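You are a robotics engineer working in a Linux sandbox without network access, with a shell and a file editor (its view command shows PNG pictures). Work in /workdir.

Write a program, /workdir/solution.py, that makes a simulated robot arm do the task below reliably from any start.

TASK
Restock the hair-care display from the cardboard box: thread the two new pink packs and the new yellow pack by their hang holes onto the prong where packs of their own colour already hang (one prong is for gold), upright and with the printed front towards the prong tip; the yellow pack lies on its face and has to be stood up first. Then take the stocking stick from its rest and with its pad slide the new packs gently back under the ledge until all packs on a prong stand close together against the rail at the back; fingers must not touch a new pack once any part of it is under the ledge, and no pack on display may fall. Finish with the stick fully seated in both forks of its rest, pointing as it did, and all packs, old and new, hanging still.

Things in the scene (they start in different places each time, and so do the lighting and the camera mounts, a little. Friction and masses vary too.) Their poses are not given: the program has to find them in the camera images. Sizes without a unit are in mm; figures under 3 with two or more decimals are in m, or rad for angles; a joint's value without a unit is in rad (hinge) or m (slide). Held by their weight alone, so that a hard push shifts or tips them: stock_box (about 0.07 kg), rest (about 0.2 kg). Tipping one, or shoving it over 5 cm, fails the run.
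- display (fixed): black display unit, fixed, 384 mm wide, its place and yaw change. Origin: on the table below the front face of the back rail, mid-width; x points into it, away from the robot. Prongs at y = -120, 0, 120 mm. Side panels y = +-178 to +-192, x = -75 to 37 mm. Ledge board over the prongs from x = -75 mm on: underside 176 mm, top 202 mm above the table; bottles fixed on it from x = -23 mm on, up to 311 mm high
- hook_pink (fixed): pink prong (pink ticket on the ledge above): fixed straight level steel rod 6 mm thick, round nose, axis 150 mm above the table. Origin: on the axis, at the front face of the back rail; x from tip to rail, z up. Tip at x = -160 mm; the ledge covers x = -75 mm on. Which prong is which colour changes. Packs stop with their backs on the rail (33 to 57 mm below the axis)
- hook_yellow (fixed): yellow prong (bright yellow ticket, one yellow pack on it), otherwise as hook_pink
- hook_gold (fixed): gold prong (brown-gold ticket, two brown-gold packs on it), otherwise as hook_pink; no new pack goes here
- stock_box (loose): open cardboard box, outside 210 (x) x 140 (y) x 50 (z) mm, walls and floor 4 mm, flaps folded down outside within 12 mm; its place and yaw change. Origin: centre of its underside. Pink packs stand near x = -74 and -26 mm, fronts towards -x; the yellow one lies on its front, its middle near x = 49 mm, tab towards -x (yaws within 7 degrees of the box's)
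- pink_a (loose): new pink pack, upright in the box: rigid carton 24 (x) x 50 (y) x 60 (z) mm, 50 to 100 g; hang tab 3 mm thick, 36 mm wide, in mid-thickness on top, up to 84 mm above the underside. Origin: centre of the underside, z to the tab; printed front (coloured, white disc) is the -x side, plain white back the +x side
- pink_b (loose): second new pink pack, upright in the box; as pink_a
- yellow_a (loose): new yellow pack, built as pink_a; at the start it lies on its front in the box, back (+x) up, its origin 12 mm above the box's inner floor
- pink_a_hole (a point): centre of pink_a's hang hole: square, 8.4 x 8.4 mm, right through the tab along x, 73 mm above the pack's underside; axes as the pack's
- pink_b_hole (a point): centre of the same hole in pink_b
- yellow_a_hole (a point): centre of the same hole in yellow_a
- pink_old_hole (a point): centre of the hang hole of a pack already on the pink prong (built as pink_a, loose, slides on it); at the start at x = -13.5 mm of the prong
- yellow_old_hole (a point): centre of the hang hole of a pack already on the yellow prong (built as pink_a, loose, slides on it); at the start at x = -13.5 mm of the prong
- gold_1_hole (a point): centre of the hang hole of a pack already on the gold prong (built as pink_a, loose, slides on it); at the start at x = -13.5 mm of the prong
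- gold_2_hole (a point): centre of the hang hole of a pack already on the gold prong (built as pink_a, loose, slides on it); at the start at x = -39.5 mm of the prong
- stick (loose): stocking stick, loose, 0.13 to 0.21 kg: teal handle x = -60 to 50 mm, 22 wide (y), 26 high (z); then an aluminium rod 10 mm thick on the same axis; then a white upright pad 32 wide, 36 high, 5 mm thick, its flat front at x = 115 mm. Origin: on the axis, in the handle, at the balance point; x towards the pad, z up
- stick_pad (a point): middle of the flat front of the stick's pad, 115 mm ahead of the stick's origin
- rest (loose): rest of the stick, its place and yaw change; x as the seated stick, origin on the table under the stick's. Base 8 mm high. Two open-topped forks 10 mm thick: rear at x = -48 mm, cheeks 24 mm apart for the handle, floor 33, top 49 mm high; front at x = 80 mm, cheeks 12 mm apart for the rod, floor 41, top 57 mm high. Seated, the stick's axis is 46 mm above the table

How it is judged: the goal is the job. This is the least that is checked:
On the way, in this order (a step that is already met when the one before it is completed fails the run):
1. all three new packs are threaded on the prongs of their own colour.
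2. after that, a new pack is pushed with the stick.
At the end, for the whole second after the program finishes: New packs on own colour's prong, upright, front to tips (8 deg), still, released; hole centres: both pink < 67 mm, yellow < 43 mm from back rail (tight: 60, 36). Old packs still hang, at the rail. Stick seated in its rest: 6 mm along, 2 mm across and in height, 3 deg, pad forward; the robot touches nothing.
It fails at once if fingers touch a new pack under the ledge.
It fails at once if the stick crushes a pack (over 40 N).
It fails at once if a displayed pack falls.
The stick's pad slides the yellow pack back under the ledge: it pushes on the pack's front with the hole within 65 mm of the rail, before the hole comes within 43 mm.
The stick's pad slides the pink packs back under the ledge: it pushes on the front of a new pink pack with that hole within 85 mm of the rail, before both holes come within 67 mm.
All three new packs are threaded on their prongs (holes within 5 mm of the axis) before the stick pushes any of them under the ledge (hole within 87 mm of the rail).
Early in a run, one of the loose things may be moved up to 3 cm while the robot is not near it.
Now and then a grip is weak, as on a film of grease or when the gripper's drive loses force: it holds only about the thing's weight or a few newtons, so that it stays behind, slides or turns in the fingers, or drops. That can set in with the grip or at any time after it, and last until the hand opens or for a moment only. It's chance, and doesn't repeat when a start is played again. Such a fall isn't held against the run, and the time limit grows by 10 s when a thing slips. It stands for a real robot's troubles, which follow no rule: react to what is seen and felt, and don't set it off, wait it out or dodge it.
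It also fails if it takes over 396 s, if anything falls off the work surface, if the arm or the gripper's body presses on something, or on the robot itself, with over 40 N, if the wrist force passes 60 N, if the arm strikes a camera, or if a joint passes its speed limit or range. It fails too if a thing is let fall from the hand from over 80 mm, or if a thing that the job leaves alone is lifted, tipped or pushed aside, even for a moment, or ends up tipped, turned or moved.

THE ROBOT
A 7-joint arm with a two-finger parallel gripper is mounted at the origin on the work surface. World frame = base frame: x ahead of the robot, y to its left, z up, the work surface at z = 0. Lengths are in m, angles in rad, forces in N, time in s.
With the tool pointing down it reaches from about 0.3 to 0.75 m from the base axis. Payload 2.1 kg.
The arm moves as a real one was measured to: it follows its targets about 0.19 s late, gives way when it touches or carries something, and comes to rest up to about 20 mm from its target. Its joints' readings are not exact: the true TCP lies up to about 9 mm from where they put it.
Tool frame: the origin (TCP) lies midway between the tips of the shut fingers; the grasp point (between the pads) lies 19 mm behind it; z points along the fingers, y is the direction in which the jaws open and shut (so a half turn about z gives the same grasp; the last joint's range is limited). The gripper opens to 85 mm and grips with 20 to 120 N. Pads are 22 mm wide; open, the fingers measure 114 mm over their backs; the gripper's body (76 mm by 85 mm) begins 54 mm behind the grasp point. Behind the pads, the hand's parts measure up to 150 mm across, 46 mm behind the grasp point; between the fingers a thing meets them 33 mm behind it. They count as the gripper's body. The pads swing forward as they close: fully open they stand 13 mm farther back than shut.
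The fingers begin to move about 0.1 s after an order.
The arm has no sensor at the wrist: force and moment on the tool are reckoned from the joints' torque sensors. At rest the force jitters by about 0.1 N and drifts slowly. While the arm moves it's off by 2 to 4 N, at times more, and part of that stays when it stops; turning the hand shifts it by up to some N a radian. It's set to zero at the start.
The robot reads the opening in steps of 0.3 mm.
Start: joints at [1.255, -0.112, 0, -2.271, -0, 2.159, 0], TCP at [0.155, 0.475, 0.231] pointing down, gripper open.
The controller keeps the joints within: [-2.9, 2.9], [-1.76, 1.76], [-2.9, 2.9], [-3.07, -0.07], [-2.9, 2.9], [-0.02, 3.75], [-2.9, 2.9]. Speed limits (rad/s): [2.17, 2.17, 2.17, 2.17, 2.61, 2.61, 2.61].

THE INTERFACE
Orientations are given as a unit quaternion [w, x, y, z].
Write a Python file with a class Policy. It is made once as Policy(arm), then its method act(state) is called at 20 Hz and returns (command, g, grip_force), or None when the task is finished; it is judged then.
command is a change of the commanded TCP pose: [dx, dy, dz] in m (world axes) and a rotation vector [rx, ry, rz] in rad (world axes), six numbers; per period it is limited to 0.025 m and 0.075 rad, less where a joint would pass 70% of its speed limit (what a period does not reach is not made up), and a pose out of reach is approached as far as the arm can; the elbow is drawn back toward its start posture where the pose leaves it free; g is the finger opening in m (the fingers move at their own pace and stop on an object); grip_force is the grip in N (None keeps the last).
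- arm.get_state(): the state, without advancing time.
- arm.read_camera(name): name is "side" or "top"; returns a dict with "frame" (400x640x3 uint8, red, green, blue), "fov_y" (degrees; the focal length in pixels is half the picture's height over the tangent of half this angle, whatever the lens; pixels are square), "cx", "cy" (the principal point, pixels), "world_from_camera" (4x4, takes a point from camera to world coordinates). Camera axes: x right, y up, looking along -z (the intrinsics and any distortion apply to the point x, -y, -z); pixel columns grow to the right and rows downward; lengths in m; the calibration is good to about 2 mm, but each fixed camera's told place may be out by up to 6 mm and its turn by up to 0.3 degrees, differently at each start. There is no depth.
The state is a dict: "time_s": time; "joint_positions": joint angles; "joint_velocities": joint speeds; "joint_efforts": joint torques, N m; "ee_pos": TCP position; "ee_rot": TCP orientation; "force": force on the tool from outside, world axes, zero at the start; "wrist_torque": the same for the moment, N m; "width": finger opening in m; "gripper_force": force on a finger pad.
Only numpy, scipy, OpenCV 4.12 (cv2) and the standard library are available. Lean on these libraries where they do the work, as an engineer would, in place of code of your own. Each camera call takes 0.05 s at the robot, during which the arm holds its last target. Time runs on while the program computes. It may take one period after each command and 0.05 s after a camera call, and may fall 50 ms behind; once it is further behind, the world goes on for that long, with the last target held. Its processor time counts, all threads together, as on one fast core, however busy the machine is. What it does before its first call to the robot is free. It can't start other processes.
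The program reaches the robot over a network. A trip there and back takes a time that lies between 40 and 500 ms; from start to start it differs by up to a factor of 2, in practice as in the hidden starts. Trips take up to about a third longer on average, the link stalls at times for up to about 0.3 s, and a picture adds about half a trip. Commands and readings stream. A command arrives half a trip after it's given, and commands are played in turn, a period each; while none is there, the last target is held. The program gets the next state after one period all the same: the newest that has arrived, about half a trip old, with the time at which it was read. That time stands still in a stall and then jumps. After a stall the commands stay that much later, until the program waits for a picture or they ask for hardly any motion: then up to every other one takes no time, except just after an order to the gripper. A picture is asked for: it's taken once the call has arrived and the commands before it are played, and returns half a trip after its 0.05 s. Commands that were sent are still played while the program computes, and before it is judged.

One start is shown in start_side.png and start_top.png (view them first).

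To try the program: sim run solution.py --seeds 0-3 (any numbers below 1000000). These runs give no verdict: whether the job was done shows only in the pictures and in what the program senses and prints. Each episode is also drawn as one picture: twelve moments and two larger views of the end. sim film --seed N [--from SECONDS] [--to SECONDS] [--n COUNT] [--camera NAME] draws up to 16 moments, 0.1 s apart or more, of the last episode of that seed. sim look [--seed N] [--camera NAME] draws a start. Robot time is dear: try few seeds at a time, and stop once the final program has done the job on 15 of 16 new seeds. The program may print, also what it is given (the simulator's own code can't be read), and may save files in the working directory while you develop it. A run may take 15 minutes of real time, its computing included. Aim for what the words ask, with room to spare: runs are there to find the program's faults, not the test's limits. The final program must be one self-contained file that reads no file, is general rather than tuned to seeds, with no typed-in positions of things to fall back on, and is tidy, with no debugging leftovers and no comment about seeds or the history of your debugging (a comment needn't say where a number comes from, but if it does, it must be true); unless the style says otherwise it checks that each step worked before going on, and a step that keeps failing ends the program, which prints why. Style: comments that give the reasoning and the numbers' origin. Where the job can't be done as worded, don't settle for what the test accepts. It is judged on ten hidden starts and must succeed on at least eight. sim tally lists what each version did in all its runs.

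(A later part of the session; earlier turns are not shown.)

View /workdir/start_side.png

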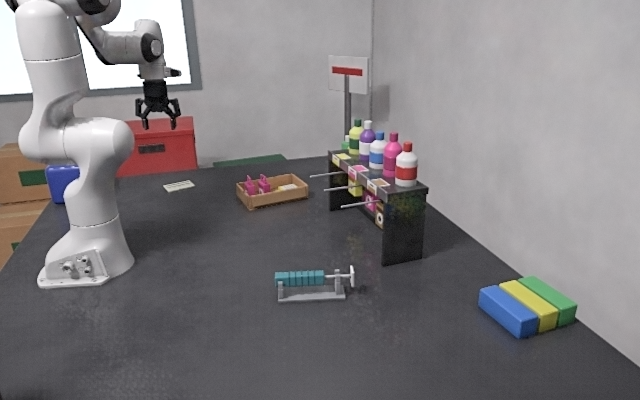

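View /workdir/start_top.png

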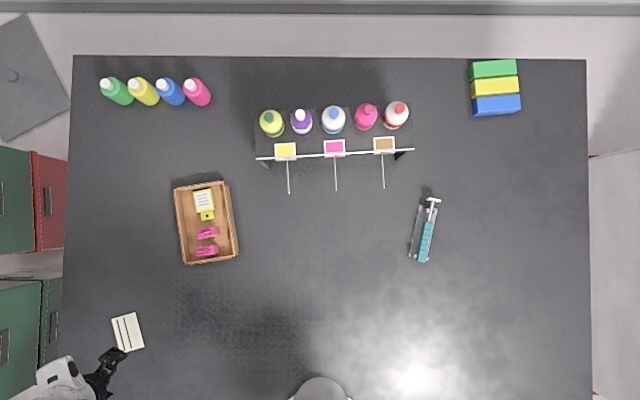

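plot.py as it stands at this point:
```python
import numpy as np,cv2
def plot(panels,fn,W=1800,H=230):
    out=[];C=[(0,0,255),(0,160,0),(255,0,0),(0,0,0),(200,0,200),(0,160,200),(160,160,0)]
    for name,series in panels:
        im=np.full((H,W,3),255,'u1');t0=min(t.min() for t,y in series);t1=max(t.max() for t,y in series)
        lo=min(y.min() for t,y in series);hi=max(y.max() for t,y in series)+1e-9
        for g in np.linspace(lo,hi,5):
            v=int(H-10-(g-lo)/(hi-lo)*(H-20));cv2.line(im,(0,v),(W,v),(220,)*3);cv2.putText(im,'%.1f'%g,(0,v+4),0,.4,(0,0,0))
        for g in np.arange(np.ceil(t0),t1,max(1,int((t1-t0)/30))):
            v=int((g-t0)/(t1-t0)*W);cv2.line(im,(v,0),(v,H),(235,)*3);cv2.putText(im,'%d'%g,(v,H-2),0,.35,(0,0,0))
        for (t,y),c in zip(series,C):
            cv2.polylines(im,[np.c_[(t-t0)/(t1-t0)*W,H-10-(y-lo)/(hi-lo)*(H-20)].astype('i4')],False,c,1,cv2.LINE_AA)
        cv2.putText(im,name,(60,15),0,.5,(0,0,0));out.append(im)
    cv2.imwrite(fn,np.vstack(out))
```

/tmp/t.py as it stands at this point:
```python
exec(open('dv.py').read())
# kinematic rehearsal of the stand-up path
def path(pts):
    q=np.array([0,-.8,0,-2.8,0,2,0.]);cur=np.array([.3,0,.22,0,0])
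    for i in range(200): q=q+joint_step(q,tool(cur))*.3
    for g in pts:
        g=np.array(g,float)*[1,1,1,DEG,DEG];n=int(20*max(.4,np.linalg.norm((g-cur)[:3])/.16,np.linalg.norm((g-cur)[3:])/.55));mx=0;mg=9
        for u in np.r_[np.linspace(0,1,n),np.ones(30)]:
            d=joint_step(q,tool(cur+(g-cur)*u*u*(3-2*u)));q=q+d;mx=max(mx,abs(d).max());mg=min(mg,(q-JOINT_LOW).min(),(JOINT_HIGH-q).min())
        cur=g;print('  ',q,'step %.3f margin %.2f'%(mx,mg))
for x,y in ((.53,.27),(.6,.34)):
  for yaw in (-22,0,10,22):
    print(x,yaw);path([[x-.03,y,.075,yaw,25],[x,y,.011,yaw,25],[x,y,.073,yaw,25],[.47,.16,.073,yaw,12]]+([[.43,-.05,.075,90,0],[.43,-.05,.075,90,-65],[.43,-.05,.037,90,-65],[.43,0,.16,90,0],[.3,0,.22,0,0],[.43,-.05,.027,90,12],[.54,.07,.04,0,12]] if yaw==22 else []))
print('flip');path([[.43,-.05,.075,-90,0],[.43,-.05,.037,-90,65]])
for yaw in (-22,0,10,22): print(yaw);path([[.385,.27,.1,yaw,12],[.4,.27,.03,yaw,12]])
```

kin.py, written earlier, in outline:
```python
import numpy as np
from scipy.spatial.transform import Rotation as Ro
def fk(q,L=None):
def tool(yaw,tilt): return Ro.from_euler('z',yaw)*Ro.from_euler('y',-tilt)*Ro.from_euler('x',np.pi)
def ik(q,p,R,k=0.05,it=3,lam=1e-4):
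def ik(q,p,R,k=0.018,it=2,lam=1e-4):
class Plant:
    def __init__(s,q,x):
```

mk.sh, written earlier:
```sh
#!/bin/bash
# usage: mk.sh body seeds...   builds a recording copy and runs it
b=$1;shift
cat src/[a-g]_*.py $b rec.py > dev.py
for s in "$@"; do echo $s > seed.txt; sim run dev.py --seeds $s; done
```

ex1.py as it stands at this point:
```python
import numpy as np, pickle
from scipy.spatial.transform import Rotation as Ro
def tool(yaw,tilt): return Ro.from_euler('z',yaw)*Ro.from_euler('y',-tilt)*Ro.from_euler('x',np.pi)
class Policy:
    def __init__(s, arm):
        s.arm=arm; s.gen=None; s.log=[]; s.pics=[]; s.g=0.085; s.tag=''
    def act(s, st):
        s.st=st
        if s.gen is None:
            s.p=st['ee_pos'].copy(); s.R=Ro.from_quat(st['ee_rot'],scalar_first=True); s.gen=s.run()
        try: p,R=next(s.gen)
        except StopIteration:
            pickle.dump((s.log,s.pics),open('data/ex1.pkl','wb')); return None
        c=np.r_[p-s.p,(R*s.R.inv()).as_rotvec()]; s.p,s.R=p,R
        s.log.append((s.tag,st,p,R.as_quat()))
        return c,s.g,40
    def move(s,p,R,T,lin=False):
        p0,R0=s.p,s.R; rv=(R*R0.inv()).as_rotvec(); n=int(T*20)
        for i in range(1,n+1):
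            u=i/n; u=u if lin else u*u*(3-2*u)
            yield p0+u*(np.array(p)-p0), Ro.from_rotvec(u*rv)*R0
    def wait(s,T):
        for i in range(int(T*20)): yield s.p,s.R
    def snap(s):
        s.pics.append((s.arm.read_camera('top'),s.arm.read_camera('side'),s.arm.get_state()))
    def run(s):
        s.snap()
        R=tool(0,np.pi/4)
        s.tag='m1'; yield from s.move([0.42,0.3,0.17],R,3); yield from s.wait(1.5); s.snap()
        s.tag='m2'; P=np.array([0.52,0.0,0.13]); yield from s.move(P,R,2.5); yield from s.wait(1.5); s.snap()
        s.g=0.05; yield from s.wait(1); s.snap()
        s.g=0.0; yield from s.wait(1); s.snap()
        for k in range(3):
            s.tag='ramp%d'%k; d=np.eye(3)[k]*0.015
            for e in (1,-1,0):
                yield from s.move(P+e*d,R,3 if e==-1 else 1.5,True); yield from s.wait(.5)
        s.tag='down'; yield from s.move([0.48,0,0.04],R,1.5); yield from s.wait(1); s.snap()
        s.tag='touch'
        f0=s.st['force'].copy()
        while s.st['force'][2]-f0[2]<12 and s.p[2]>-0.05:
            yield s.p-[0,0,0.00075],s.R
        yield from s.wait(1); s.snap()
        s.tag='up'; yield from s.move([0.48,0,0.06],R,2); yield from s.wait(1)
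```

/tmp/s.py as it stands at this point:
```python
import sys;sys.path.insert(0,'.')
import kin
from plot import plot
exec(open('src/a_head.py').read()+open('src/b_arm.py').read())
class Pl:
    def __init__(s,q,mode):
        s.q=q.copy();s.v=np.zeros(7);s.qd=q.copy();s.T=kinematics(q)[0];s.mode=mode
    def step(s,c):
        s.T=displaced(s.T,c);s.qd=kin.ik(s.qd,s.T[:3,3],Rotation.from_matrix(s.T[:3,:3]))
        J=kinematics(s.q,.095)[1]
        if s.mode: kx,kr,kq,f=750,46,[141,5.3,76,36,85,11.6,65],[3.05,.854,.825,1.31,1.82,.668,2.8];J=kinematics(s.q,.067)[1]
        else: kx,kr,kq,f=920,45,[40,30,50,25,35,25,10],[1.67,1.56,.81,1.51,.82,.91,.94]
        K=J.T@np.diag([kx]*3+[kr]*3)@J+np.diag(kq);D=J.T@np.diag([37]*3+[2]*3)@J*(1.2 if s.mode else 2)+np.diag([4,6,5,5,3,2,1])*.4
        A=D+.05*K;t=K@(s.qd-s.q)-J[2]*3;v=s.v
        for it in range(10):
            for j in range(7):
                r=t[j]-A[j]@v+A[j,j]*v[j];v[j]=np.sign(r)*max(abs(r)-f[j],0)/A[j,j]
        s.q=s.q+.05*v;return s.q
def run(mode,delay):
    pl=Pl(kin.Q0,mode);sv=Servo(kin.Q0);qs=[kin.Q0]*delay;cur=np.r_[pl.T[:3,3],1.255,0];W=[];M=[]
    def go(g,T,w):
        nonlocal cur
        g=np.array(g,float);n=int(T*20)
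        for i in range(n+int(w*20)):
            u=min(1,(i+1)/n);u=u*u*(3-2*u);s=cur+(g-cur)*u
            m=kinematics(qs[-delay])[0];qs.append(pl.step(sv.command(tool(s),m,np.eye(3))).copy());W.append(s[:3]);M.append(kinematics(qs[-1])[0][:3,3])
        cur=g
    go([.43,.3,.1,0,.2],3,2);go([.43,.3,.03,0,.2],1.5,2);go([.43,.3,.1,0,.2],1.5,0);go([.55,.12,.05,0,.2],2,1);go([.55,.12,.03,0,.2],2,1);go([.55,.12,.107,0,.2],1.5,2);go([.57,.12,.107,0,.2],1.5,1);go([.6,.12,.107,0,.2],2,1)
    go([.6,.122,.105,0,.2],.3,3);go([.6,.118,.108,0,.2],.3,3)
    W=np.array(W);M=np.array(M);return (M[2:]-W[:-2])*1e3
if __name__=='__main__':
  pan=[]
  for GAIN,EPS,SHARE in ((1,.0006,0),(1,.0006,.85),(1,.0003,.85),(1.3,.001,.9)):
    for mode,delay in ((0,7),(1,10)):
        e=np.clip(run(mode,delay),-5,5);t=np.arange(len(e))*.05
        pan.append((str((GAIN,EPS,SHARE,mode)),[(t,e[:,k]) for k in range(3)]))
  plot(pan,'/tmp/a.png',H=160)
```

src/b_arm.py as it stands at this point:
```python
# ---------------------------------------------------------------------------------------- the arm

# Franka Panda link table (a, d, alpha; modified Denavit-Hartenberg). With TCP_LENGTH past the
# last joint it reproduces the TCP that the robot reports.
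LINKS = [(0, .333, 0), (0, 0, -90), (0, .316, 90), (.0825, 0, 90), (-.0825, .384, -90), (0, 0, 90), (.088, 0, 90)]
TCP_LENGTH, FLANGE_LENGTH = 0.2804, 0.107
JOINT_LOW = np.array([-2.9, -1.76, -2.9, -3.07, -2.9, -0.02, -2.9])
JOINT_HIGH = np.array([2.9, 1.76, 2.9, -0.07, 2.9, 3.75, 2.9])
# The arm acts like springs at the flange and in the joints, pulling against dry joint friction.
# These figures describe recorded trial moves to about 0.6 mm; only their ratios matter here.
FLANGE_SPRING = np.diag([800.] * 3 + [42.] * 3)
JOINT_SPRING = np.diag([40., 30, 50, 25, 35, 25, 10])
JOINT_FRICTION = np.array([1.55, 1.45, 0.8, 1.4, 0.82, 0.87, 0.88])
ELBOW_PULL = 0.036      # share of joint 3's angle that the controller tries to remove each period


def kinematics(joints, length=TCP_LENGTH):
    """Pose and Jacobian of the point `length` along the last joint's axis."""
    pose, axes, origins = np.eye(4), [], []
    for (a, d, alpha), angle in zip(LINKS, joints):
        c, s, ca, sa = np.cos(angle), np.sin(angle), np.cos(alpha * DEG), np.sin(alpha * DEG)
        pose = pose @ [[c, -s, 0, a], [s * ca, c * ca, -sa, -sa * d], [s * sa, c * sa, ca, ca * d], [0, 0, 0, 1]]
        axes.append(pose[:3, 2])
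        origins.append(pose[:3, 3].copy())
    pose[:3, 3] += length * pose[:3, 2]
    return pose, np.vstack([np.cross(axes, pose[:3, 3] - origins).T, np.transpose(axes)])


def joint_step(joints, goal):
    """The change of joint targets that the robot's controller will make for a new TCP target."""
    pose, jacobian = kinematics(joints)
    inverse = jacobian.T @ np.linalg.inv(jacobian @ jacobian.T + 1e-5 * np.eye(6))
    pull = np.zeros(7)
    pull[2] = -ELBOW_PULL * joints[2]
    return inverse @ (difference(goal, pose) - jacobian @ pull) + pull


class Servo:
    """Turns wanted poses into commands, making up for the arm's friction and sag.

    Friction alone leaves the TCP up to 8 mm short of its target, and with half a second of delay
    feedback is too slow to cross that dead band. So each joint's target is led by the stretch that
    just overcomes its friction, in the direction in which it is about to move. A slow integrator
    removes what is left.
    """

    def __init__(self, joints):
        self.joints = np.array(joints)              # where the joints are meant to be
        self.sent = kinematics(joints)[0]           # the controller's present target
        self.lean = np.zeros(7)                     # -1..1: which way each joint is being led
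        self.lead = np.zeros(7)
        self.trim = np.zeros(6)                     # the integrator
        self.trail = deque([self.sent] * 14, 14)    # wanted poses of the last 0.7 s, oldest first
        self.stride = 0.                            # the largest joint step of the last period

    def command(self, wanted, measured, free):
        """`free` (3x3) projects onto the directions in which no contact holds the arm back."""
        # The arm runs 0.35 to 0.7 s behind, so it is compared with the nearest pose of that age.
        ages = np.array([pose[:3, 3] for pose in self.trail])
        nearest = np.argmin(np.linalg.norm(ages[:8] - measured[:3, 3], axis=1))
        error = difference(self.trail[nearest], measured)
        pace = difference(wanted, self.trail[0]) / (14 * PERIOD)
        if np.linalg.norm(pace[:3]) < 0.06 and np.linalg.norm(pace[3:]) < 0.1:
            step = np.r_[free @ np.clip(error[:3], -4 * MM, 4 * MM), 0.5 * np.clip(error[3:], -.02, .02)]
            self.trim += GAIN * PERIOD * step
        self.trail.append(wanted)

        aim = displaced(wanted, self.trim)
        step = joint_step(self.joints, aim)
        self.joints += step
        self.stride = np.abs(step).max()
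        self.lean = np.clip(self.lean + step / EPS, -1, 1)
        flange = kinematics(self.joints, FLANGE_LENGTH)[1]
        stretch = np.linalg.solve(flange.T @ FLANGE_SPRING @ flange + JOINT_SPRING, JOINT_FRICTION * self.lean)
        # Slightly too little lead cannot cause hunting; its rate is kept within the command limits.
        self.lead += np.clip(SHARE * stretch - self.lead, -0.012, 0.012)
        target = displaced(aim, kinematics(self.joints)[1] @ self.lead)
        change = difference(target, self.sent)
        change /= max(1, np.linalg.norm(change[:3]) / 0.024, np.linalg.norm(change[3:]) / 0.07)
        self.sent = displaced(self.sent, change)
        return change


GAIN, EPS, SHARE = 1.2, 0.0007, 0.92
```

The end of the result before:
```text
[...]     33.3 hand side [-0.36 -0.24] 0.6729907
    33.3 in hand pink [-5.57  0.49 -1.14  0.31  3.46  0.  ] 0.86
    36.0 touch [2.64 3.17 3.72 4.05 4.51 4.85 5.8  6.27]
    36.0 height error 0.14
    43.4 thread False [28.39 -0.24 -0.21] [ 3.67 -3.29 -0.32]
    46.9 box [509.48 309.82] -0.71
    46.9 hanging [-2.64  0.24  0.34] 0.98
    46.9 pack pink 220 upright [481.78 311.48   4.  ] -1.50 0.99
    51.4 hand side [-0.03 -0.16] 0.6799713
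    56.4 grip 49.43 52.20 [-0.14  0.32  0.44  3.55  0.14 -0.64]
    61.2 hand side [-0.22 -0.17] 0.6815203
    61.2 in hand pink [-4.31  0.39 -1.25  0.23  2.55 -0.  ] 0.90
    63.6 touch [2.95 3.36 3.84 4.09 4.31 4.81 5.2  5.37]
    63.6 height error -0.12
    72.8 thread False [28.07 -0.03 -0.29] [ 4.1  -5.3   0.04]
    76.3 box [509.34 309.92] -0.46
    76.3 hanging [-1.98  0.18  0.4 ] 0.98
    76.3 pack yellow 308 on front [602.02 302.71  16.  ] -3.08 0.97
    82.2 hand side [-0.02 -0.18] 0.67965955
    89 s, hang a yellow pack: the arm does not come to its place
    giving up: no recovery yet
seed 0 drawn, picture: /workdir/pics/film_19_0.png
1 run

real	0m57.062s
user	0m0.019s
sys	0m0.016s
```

```bash
cd /workdir; cat > tr.py <<'E'
exec(open('/workdir/dv.py').read())
from plot import plot
s=int(sys.argv[1]);t0,t1=map(float,sys.argv[2:4]);lag=int(sys.argv[4]) if len(sys.argv)>4 else 9
log,pics=pickle.load(open('data/run_%d.pkl'%s,'rb'));cal=Calibration()
idx=[i for i,l in enumerate(log) if t0<=l[0]['time_s']<=t1];E=[];P=[]
for i in idx:
    st,sn,val,_=log[i];cal.values=val;H=cal.hand(st['joint_positions']);E.append(difference(H,tool(log[max(0,i-lag)][1])));P.append(H[:3,3])
L=[log[i] for i in idx];t=np.array([l[0]['time_s'] for l in L]);E=np.array(E)*1e3;F=np.array([l[0]['force'] for l in L]);P=np.array(P)*1e3;Q=np.array([l[0]['joint_positions'] for l in L])
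plot([('err xyz=rgb',[(t,np.clip(E[:,k],-8,8)) for k in range(3)]),('rot mrad',[(t,np.clip(E[:,k],-30,30)) for k in range(3,6)]),('F',[(t,F[:,k]) for k in range(3)]),('pos',[(t,P[:,k]-P[:,k].mean()) for k in range(3)]),('q',[(t,Q[:,k]) for k in range(7)]),('w,gf',[(t,np.array([l[0]['width']*1e3 for l in L])),(t,np.array([l[0]['gripper_force'] for l in L]))])],'/tmp/b.png',H=190)
E
python3 tr.py 0 18 90; cat > /tmp/t.py <<'E'
exec(open('dv.py').read())
ims=[]
log,pics=pickle.load(open('data/run_0.pkl','rb'))
for n,c,st,val in pics:
    if not(28<st['time_s']<35 or 57<st['time_s']<63 or 45<st['time_s']<48 or 75<st['time_s']<78): continue
    cal=Calibration();cal.values=val;v=View(n,c);v.pose=cal.camera(v);T=cal.hand(st['joint_positions']);D=cal.display()
    if st['width']<.052:
        P=tool(stance_of(T)*[1,1,1,1,0]+[0,0,0,0,stance_of(T)[4]-WT]) if 0 else transform(apply(T,[0,0,-.019])+D[:3,0]*.003-UP*.046,'z',heading(D[:,0]))
        ctr=v.project(P[:3,3]+UP*.05);ims+=[overlay(c,v,[],ctr,size=(48,56),z=8),overlay(c,v,placed(P,PACK)+placed(T,hand_shape(.05)),ctr,size=(48,56),z=8)]
    else: ims.append(overlay(c,v,[],v.project(apply(D,[-.13,0,.11])),size=(48,56),z=8))
sheet(ims,4)
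E
python3 /tmp/t.py
```

View /tmp/b.png

View /tmp/a.png

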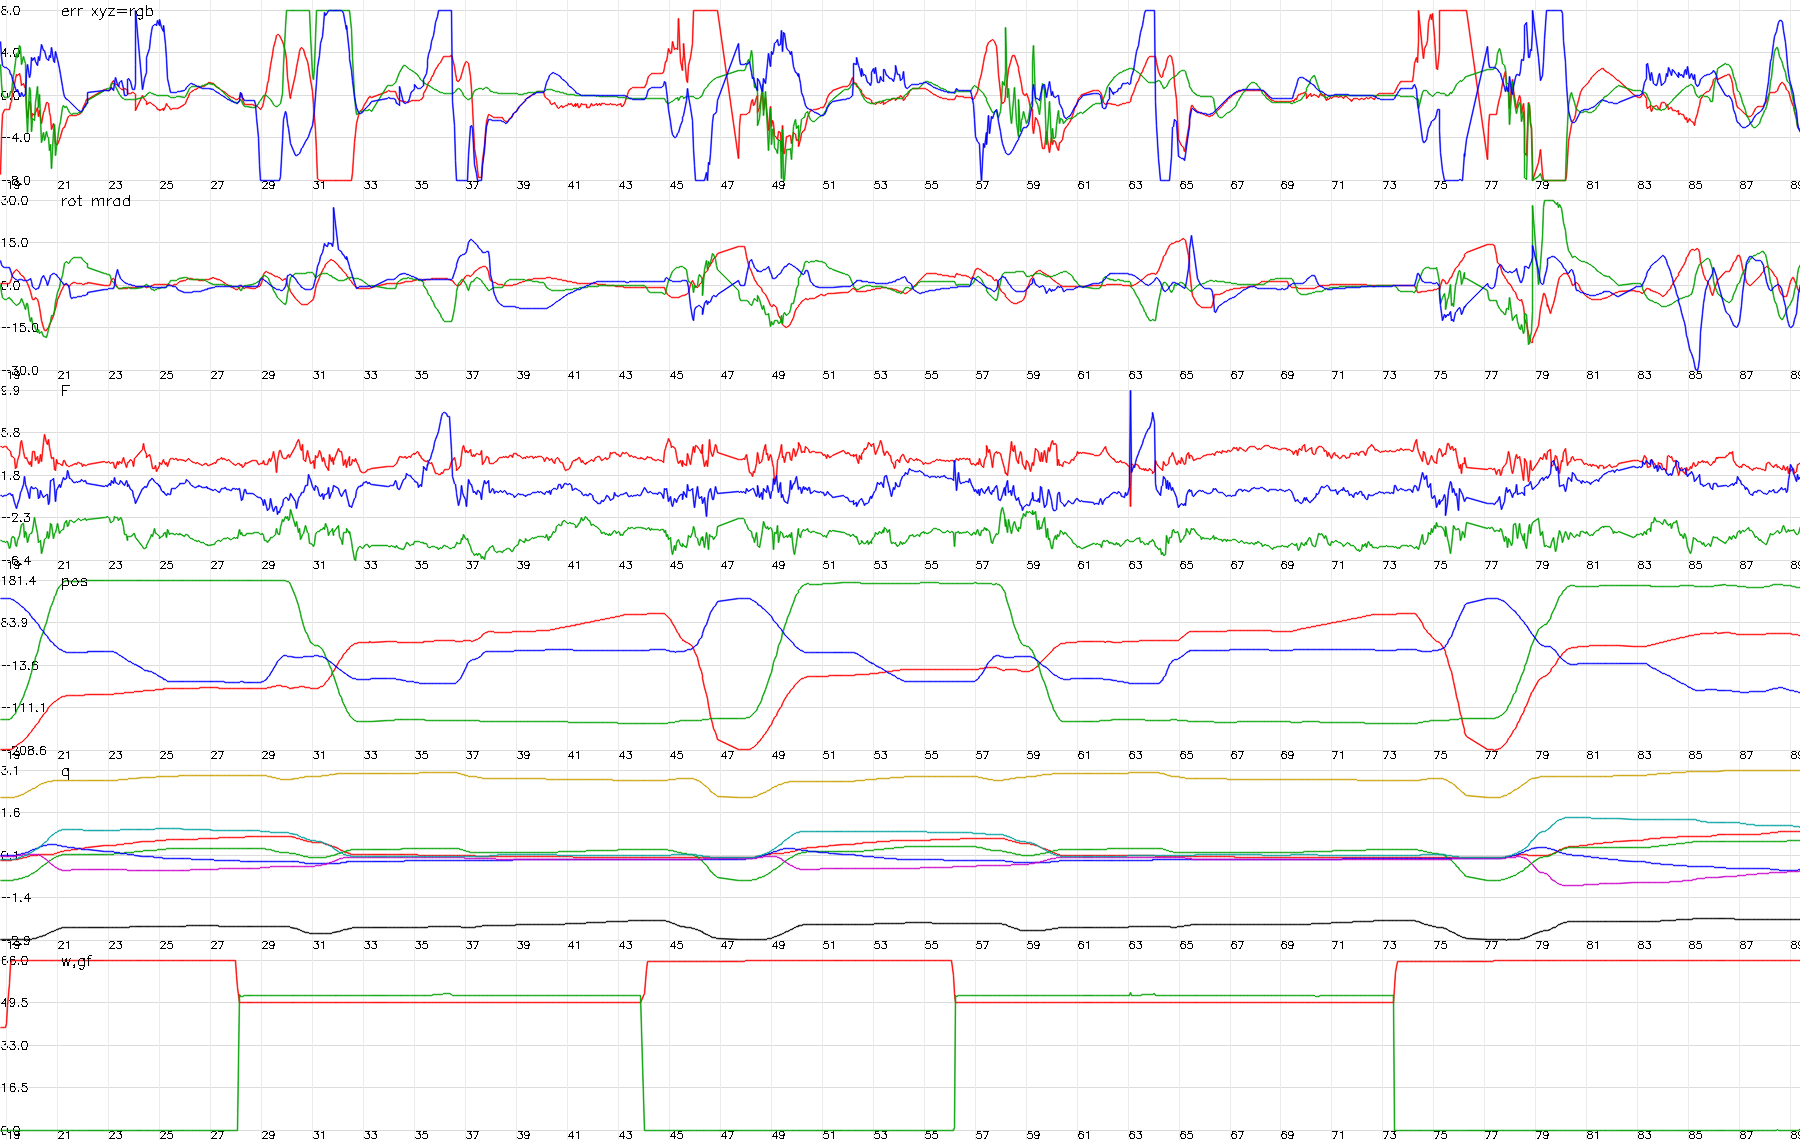

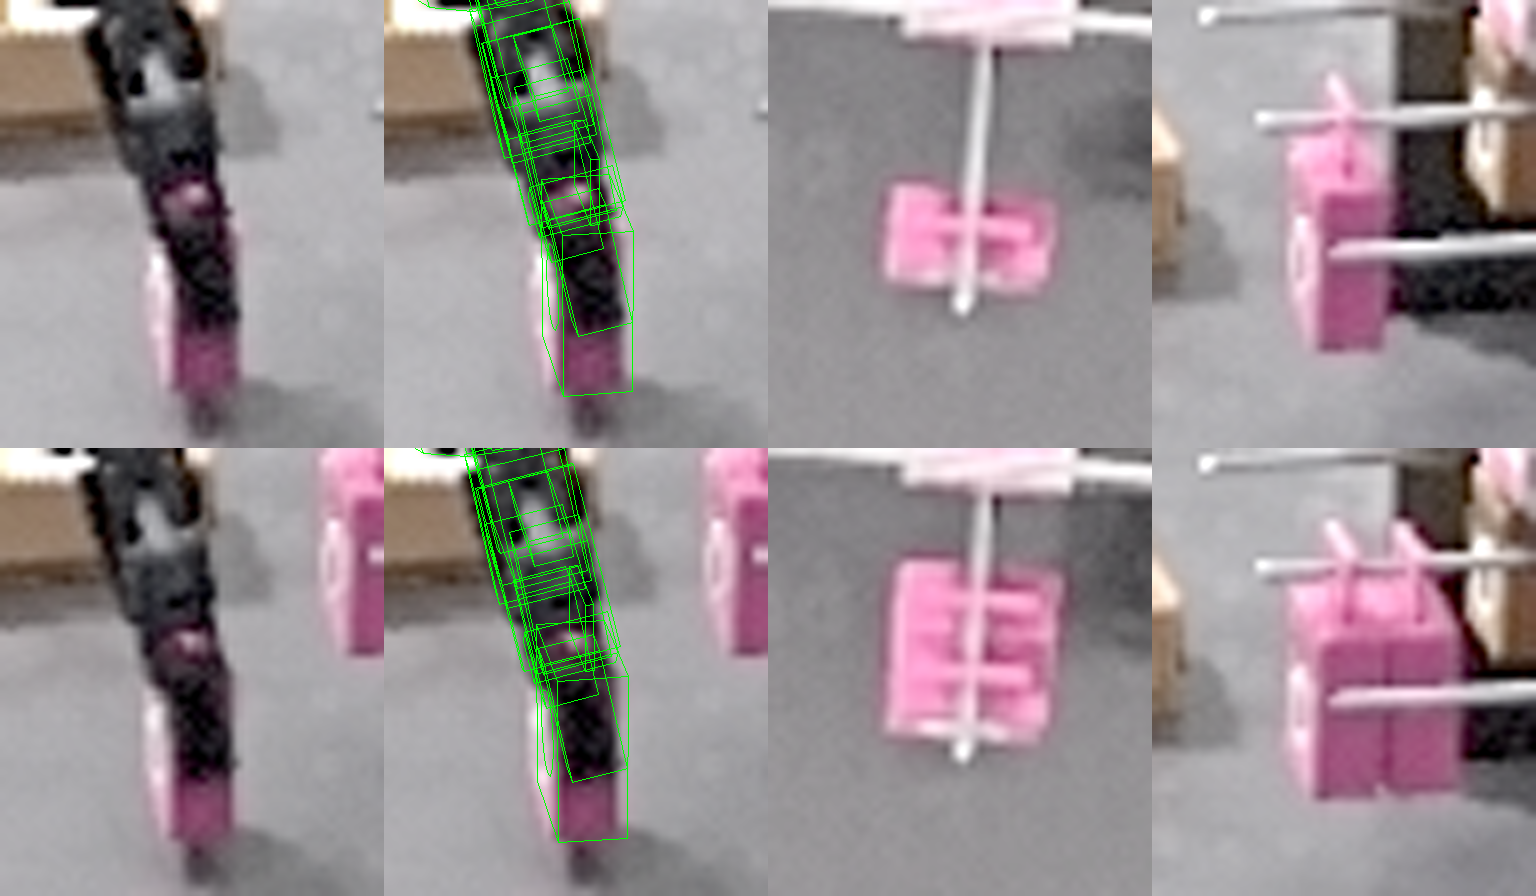

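```bash
cd /workdir; cat > /tmp/t.py <<'E'
exec(open('dv.py').read())
Q0=np.array([1.255,-0.112,0,-2.271,0,2.159,0]);A=[];b=[]
for f in ['data/run_0.pkl','data/run_6.pkl','data/run_8.pkl','data/ex1.pkl']+glob.glob('data/ex3*'):
    log,_=pickle.load(open(f,'rb'));L=[l[0] if isinstance(l[0],dict) else l[1] for l in log]
    Q=np.array([l['joint_positions'] for l in L]);t=np.array([l['time_s'] for l in L]);P=np.array([l['ee_pos'] for l in L])
    for i in range(20,len(L)-10,5):
        if abs(t[i+10]-t[i-15]-1.25)>.1 or np.linalg.norm(P[i+10]-P[i-15])>.03 or abs(Q[i,4])>2.7: continue
        q=Q[i+2];n=np.linalg.svd(kinematics(q)[1])[2][-1];n*=np.sign(n[0])
        v=n@(Q[i+10]-Q[i])/10
        if abs(v)>2e-4: A.append(-n*(q-Q0));b.append(v)
A=np.array(A);b=np.array(b);print(len(b),b.std()*1e3)
for cols in ([2],[2,4],[2,4,6],[1,2,4],[0,2,4],list(range(7))):
    w=np.linalg.lstsq(A[:,cols],b,rcond=None)[0];print(cols,w*1e3,(A[:,cols]@w-b).std()*1e3)
log,_=pickle.load(open('data/run_0.pkl','rb'))
for l in log[::20]:
    if l[0]['time_s']>79 or 20<l[0]['time_s']<29: print(l[0]['joint_positions'])
E
python3 /tmp/t.py
```

```text
531 3.521481390149551
[2] [28.53] 3.1106922421051713
[2, 4] [32.46 16.03] 1.3142720436473074
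[2, 4, 6] [28.44 34.34 -8.9 ] 0.9458845201004917
[1, 2, 4] [15.65 26.57 21.77] 0.9055749718490179
[0, 2, 4] [ 0.59 35.82 15.92] 1.3428460985766026
[0, 1, 2, 3, 4, 5, 6] [ 0.17 20.25 25.21 54.67 23.65 19.53 -0.62] 0.7796423994613947
[ 0.17  0.05  0.46 -2.51 -0.35  2.71  0.91]
[ 0.34  0.14  0.31 -2.43 -0.4   2.71  0.98]
[ 0.48  0.16  0.17 -2.42 -0.41  2.74  0.98]
[ 0.57  0.26  0.06 -2.4  -0.44  2.82  1.01]
[ 0.64  0.33 -0.01 -2.38 -0.44  2.87  1.02]
[ 0.67  0.33 -0.04 -2.38 -0.41  2.87  0.99]
[ 0.71  0.33 -0.08 -2.38 -0.38  2.88  0.97]
[ 0.74  0.33 -0.11 -2.39 -0.36  2.89  0.96]
[ 0.07  0.04  0.35 -2.55 -0.52  2.84  0.92]
[ 0.4   0.36  0.12 -2.22 -0.97  2.84  1.43]
[ 0.49  0.37  0.02 -2.21 -0.92  2.85  1.4 ]
[ 0.62  0.36 -0.11 -2.23 -0.85  2.89  1.36]
[ 0.7   0.42 -0.2  -2.21 -0.85  2.95  1.37]
[ 0.75  0.53 -0.27 -2.15 -0.8   3.01  1.37]
[ 0.77  0.57 -0.29 -2.13 -0.7   3.03  1.26]
[ 0.84  0.59 -0.36 -2.14 -0.63  3.06  1.25]
[ 0.84  0.59 -0.36 -2.15 -0.55  3.07  1.14]
[ 0.93  0.6  -0.43 -2.15 -0.49  3.07  1.14]
```

```bash
cd /workdir; python3 - <<'E'
s=open('src/b_arm.py').read()
s=s.replace("ELBOW_PULL = 0.036      # share of joint 3's angle that the controller tries to remove each period\n","""# Each period the controller draws these shares of the joints' way back to the start posture, as far
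# as the TCP allows (also from the recordings).
ELBOW_PULL = 0.03 * np.array([0, 1, 1, 1, 1, 1, 0])
""")
s=s.replace("def joint_step(joints, goal):","def joint_step(joints, home, goal):").replace("""    pull = np.zeros(7)
    pull[2] = -ELBOW_PULL * joints[2]
""","    pull = ELBOW_PULL * (home - joints)\n").replace("joint_step(self.joints, aim)","joint_step(self.joints, self.home, aim)").replace("        self.joints = np.array(joints)  ","        self.home = np.array(joints)\n        self.joints = np.array(joints)  ")
open('src/b_arm.py','w').write(s)
E
cat > /tmp/t.py <<'E'
exec(open('dv.py').read())
for w in ([0,1,1,1,1,1,0],[0,1,1,0,1,1,0],[0,1,1,1,1,0,0],[0,1,1,1,.7,1,0]):
 for k in (.025,.03,.035,.04):
  ELBOW_PULL=k*np.array(w);o=[]
  for f in ['data/run_0.pkl','data/run_8.pkl']:
    log,_=pickle.load(open(f,'rb'));Q=np.array([l[0]['joint_positions'] for l in log]);q=Q[0].copy();C=[]
    for l in log: q=q+joint_step(q,Q[0],tool(l[1]));C.append(q)
    e=np.array(C)[:-9]-Q[9:];o.append(np.sqrt(np.mean(e**2)))
  print(w,k,np.array(o)*1e3)
E
python3 /tmp/t.py
```

```text
[0, 1, 1, 1, 1, 1, 0] 0.025 [31.26 17.61]
[0, 1, 1, 1, 1, 1, 0] 0.03 [27.84 18.03]
[0, 1, 1, 1, 1, 1, 0] 0.035 [30.87 19.73]
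[0, 1, 1, 1, 1, 1, 0] 0.04 [36.56 21.88]
[0, 1, 1, 0, 1, 1, 0] 0.025 [32.   17.57]
[0, 1, 1, 0, 1, 1, 0] 0.03 [28.57 18.06]
[0, 1, 1, 0, 1, 1, 0] 0.035 [31.39 19.82]
[0, 1, 1, 0, 1, 1, 0] 0.04 [36.89 21.98]
[0, 1, 1, 1, 1, 0, 0] 0.025 [28.34 17.43]
[0, 1, 1, 1, 1, 0, 0] 0.03 [35.72 18.41]
[0, 1, 1, 1, 1, 0, 0] 0.035 [44.77 20.48]
[0, 1, 1, 1, 1, 0, 0] 0.04 [53.15 22.82]
[0, 1, 1, 1, 0.7, 1, 0] 0.025 [53.73 18.58]
[0, 1, 1, 1, 0.7, 1, 0] 0.03 [46.05 18.15]
[0, 1, 1, 1, 0.7, 1, 0] 0.035 [41.63 19.19]
[0, 1, 1, 1, 0.7, 1, 0] 0.04 [39.74 20.94]
```

```bash
cd /workdir; cat >> kin.py <<'E'
def ik(q,p,R,k=0.03,it=2,lam=1e-5):
    for i in range(it):
        pp,RR,J,_=fk(q);e=np.r_[p-pp,(R*Ro.from_matrix(RR).inv()).as_rotvec()]
        Ji=J.T@np.linalg.inv(J@J.T+lam*np.eye(6));g=k*np.array([0,1,1,1,1,1,0])*(Q0-q)*(i==0)
        q=np.clip(q+Ji@(e-J@g)+g,LO,HI)
    return q
E
cat > /tmp/t.py <<'E'
import pickle,sys,glob;sys.path.insert(0,'.')
from kin import *
from scipy.optimize import least_squares
from multiprocessing import Pool
np.set_printoptions(precision=3,suppress=True,linewidth=200)
log,pics=pickle.load(open(sorted(glob.glob('data/ex3*'))[int(sys.argv[1])],'rb'))
Q=np.array([l[1]['joint_positions'] for l in log]);P=np.array([l[1]['ee_pos'] for l in log])
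RR=Ro.from_quat([l[1]['ee_rot'] for l in log],scalar_first=True)
q=Q0;C=[]
for l in log:
    q=ik(q,l[2],Ro.from_quat(l[3]));C.append(q)
C=np.array(C)
tag=np.array([l[0]=='id' for l in log]);w=np.where(tag,1,.05)[:,None]
class Pl(Plant):
    def step(s,qd,n=1):
        x=s.x;J=fk(s.q,x[13])[2]
        K=J.T@np.diag([x[2]]*3+[x[1]]*3)@J+np.diag([40,30,50,25,35,25,10])
        D=J.T@np.diag([37]*3+[2]*3)@J*x[3]+np.diag([4,6,5,5,3,2,1])*x[4];f=x[5:12];h=.05
        A=D+h*K;t=K@(qd-s.q)-J[2]*x[0];v=s.v
        for it in range(12):
            for j in range(7):
                r=t[j]-A[j]@v+A[j,j]*v[j];v[j]=np.sign(r)*max(abs(r)-f[j],0)/A[j,j]
        s.q=s.q+h*v;return s.q
def sim(x):
    pl=Pl(Q[0],x);S=np.array([pl.step(c,1).copy() for c in C]);i=np.arange(len(S))
    S=np.array([np.interp(i-x[12],i,s) for s in S.T]).T;F=[fk(s) for s in S]
    return S,np.array([f[0] for f in F]),(Ro.from_matrix([f[1] for f in F])*RR.inv()).as_rotvec()
def res(z):
    S,p,e=sim(np.exp(z));return np.r_[((p-P)*w).ravel()*1e3,(e*w).ravel()*200,((S-Q)*w).ravel()*100,1*(z-z0)]
z0=np.log([1.5,15,400,1,1,1,1,1,1,.6,.6,.4,9,.107])
pool=Pool(4)
def jac(z):
    r=pool.map(res,[z]+[z+d for d in np.eye(len(z))*.03]);return ((np.array(r[1:])-r[0])/.03).T
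r=least_squares(res,z0,max_nfev=20,jac=jac,loss='soft_l1');x=np.exp(r.x);print(repr(x),np.sqrt(np.mean(r.fun[:len(P)*3]**2)))
E
export OMP_NUM_THREADS=1 OPENBLAS_NUM_THREADS=1; python3 /tmp/t.py 0;python3 /tmp/t.py 1
```

```text
array([  3.01 ,  39.345, 765.791,   2.331,   0.07 ,   1.212,   1.386,   0.659,   1.349,   0.724,   0.825,   0.82 ,   7.722,   0.085]) 0.7201606220888073
array([  3.023,  40.196, 786.915,   2.492,   0.302,   1.221,   1.42 ,   0.618,   1.352,   0.718,   0.831,   0.828,  10.   ,   0.083]) 0.7747115128303714
```

```bash
cd /workdir; python3 - <<'E'
s=open('src/b_arm.py').read()
s=s.replace("TCP_LENGTH, FLANGE_LENGTH = 0.2804, 0.107","TCP_LENGTH, FLANGE_LENGTH = 0.2804, 0.085").replace("[800.] * 3 + [42.] * 3","[775.] * 3 + [40.] * 3").replace("[1.55, 1.45, 0.8, 1.4, 0.82, 0.87, 0.88]","[1.22, 1.4, 0.64, 1.35, 0.72, 0.83, 0.82]").replace("about 0.6 mm","about 0.8 mm")
s=s.replace("        self.trim = np.zeros(6)                     # the integrator\n","        self.trim = np.zeros(6)                     # the integrator\n        self.trims = deque([self.trim] * SM, SM)    # its values of the last half second, oldest first\n")
s=s.replace("        error = difference(self.trail[nearest], measured)\n","        # Corrections that are still on their way are not asked for again.\n        error = difference(self.trail[nearest], measured) - (self.trim - self.trims[0])\n")
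s=s.replace("            self.trim += GAIN * PERIOD * step\n","            self.trim = self.trim + GAIN * PERIOD * step\n        self.trims.append(self.trim)\n").replace("GAIN, EPS, SHARE = 1.2, 0.0007, 0.92","GAIN, EPS, SHARE, SM = 1.2, 0.0007, 0.92, 10")
open('src/b_arm.py','w').write(s)
s=open('/tmp/s.py').read()
s=s.replace("kx,kr,kq,f=920,45,[40,30,50,25,35,25,10],[1.67,1.56,.81,1.51,.82,.91,.94]","kx,kr,kq,f=780,40,[40,30,50,25,35,25,10],np.array([1.22,1.4,.64,1.35,.72,.83,.82])*[1,1,1,1,1,1,1]*s.fs").replace("s.mode=mode","s.mode=mode==1;s.fs=.88 if mode==2 else 1")
a=s.index("    go([.43,.3,.1");b=s.index("    W=np.array(W)")
s=s[:a]+'''    go([.43,.3,.1,0,.2],3,2.5);go([.44,.3,.03,0,.2],2,2.5);go([.43,.3,.1,0,.2],1.5,0);go([.55,.07,.04,0,.2],2,2.5);go([.55,.07,.03,0,.2],1,1);go([.55,.07,.085,0,.2],1,0);go([.575,.12,.105,0,.2],1,2.5);go([.61,.12,.105,0,.2],3,1)
    go([.3,0,.22,0,0],2,1);go([.54,.3,.075,0,.43],3,2.5);go([.57,.3,.011,0,.43],2,4);go([.54,.3,.1,0,.2],1,0);go([.45,-.28,.08,.1,.2],4,3);go([.45,-.28,.055,.1,.2],.5,2.5);go([.45,-.28,.03,.1,.2],2.5,1)
'''+s[b:s.index("if __name__")].replace("return (M[2:]-W[:-2])*1e3","return (M[2:]-W[:-2])*1e3,np.r_[0,np.linalg.norm(np.diff(W[:-2],axis=0),axis=1)]")+'''
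from multiprocessing import Pool
def ev(p):
    global GAIN,EPS,SHARE,SM
    GAIN,EPS,SHARE,SM=p;o=[]
    for mode,delay in ((0,7),(0,11),(1,9),(2,9)):
        e,v=run(mode,delay);still=np.convolve(v>1e-6,np.ones(24))[:len(v)]==0;slow=np.convolve(v>8e-4,np.ones(20))[:len(v)]==0
        n=np.linalg.norm(e,axis=1);o+=[np.sqrt(np.mean(n[still]**2)),np.sqrt(np.mean(n[slow]**2))]
    return p,np.round(o,2),round(np.mean(o),3)
if __name__=='__main__':
    import itertools
    r=Pool(4).map(ev,list(itertools.product((1,1.6,2.5),(.0004,.001,.002),(.8,.92),(1,6,10))))
    for x in sorted(r,key=lambda x:x[2])[:14]+[ev((1.2,.0007,.92,1))]: print(*x)
'''
open('/tmp/s.py','w').write(s)
E
export OMP_NUM_THREADS=1 OPENBLAS_NUM_THREADS=1; time python3 /tmp/s.py
```

```text
(2.5, 0.0004, 0.8, 10) [0.39 0.47 0.65 0.64 0.52 0.64 0.49 0.52] 0.541
(2.5, 0.001, 0.8, 10) [0.41 0.52 0.65 0.65 0.49 0.62 0.52 0.55] 0.551
(2.5, 0.002, 0.8, 10) [0.42 0.51 0.6  0.63 0.52 0.63 0.53 0.57] 0.551
(2.5, 0.0004, 0.92, 10) [0.47 0.53 0.67 0.7  0.47 0.71 0.45 0.61] 0.576
(1.6, 0.0004, 0.8, 10) [0.48 0.55 0.59 0.63 0.57 0.74 0.49 0.57] 0.577
(1.6, 0.001, 0.8, 10) [0.46 0.55 0.56 0.65 0.55 0.72 0.54 0.6 ] 0.58
(2.5, 0.001, 0.92, 10) [0.48 0.54 0.62 0.67 0.47 0.64 0.58 0.66] 0.582
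(1.6, 0.002, 0.8, 10) [0.5  0.61 0.57 0.66 0.58 0.68 0.51 0.56] 0.584
(1.6, 0.0004, 0.92, 10) [0.49 0.55 0.63 0.68 0.56 0.73 0.47 0.64] 0.592
(1.6, 0.001, 0.92, 10) [0.53 0.62 0.61 0.67 0.56 0.71 0.54 0.65] 0.612
(2.5, 0.002, 0.92, 10) [0.46 0.53 0.58 0.66 0.62 0.72 0.64 0.72] 0.616
(1.6, 0.002, 0.92, 10) [0.49 0.57 0.56 0.65 0.7  0.79 0.59 0.64] 0.624
(1.6, 0.0004, 0.8, 6) [0.44 0.52 0.81 0.75 0.62 0.76 0.55 0.58] 0.628
(1.6, 0.0004, 0.92, 6) [0.46 0.54 0.75 0.76 0.53 0.72 0.56 0.69] 0.629
(1.2, 0.0007, 0.92, 1) [0.5  0.58 0.85 0.82 0.59 0.76 0.66 0.75] 0.689

real	1m27.914s
user	4m47.554s
sys	0m0.101s
```

```bash
cd /workdir; sed -i 's/^GAIN, EPS, SHARE, SM = .*/GAIN, EPS, SHARE, SM = 2.0, 0.001, 0.82, 10/' src/b_arm.py; time ./mk.sh src/h_job.py 1; python3 tr.py 1 70 250
```

```text
seed 1: ran (34.0 s, 0.23 s of it while the program computed)
  peaks (forces smoothed over 0.04 s; joint_speed as a share of its limit): {'wrist_N': 10.09, 'joint_speed': 0.44}
  printed:
    0.0 stick [ 465.52 -262.12   46.  ] 9.13 [ 8.39  1.35 -8.49] 0.94
    0.0 hand side [0.12 0.68] 0.7023201
    4.3 hand top [-1.34  0.58] 0.520457
    4.3 hand side [ 0.16 -0.78] 0.6546996
    9.3 pinch 5.33 [-143.33  117.68  123.83]
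    15.4 pinch 5.03 [-143.7  -120.44  123.84]
    18.6 box [500.4 336.6] 0.42
    18.6 pack pink 231 upright [424.87 328.05   4.  ] 6.87 0.97
    18.6 pack pink 213 upright [474.09 330.52   4.  ] 0.05 0.98
    22.7 hand side [ 0.08 -0.51] 0.69563466
    26.8 grip 49.43 52.50 [ 0.73  0.36  0.82  1.31 -2.52 -4.39]
    32.0 hand side [-0.14  0.02] 0.529549
    32.0 in hand pink [ -4.39  -0.37 -16.34   0.19  -2.36   0.  ] 0.97
    32 s, hang a pink pack: the pack slid 17 mm and turned 2 degrees in the fingers
    giving up: no recovery yet
seed 1 drawn, picture: /workdir/pics/film_20_1.png
1 run

real	0m25.411s
user	0m0.024s
sys	0m0.010s
Traceback (most recent call last):
  File "/workdir/tr.py", line 9, in <module>
    plot([('err xyz=rgb',[(t,np.clip(E[:,k],-8,8)) for k in range(3)]),('rot mrad',[(t,np.clip(E[:,k],-30,30)) for k in range(3,6)]),('F',[(t,F[:,k]) for k in range(3)]),('pos',[(t,P[:,k]-P[:,k].mean()) for k in range(3)]),('q',[(t,Q[:,k]) for k in range(7)]),('w,gf',[(t,np.array([l[0]['width']*1e3 for l in L])),(t,np.array([l[0]['gripper_force'] for l in L]))])],'/tmp/b.png',H=190)
                                     ~^^^^^
IndexError: too many indices for array: array is 1-dimensional, but 2 were indexed
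```

```bash
cd /workdir; python3 tr.py 1 18 34; sim film --seed 1 --from 26 --to 33 --n 8 --camera side
```

View /tmp/b.png

```text
picture: /workdir/pics/part_0_1.png
```

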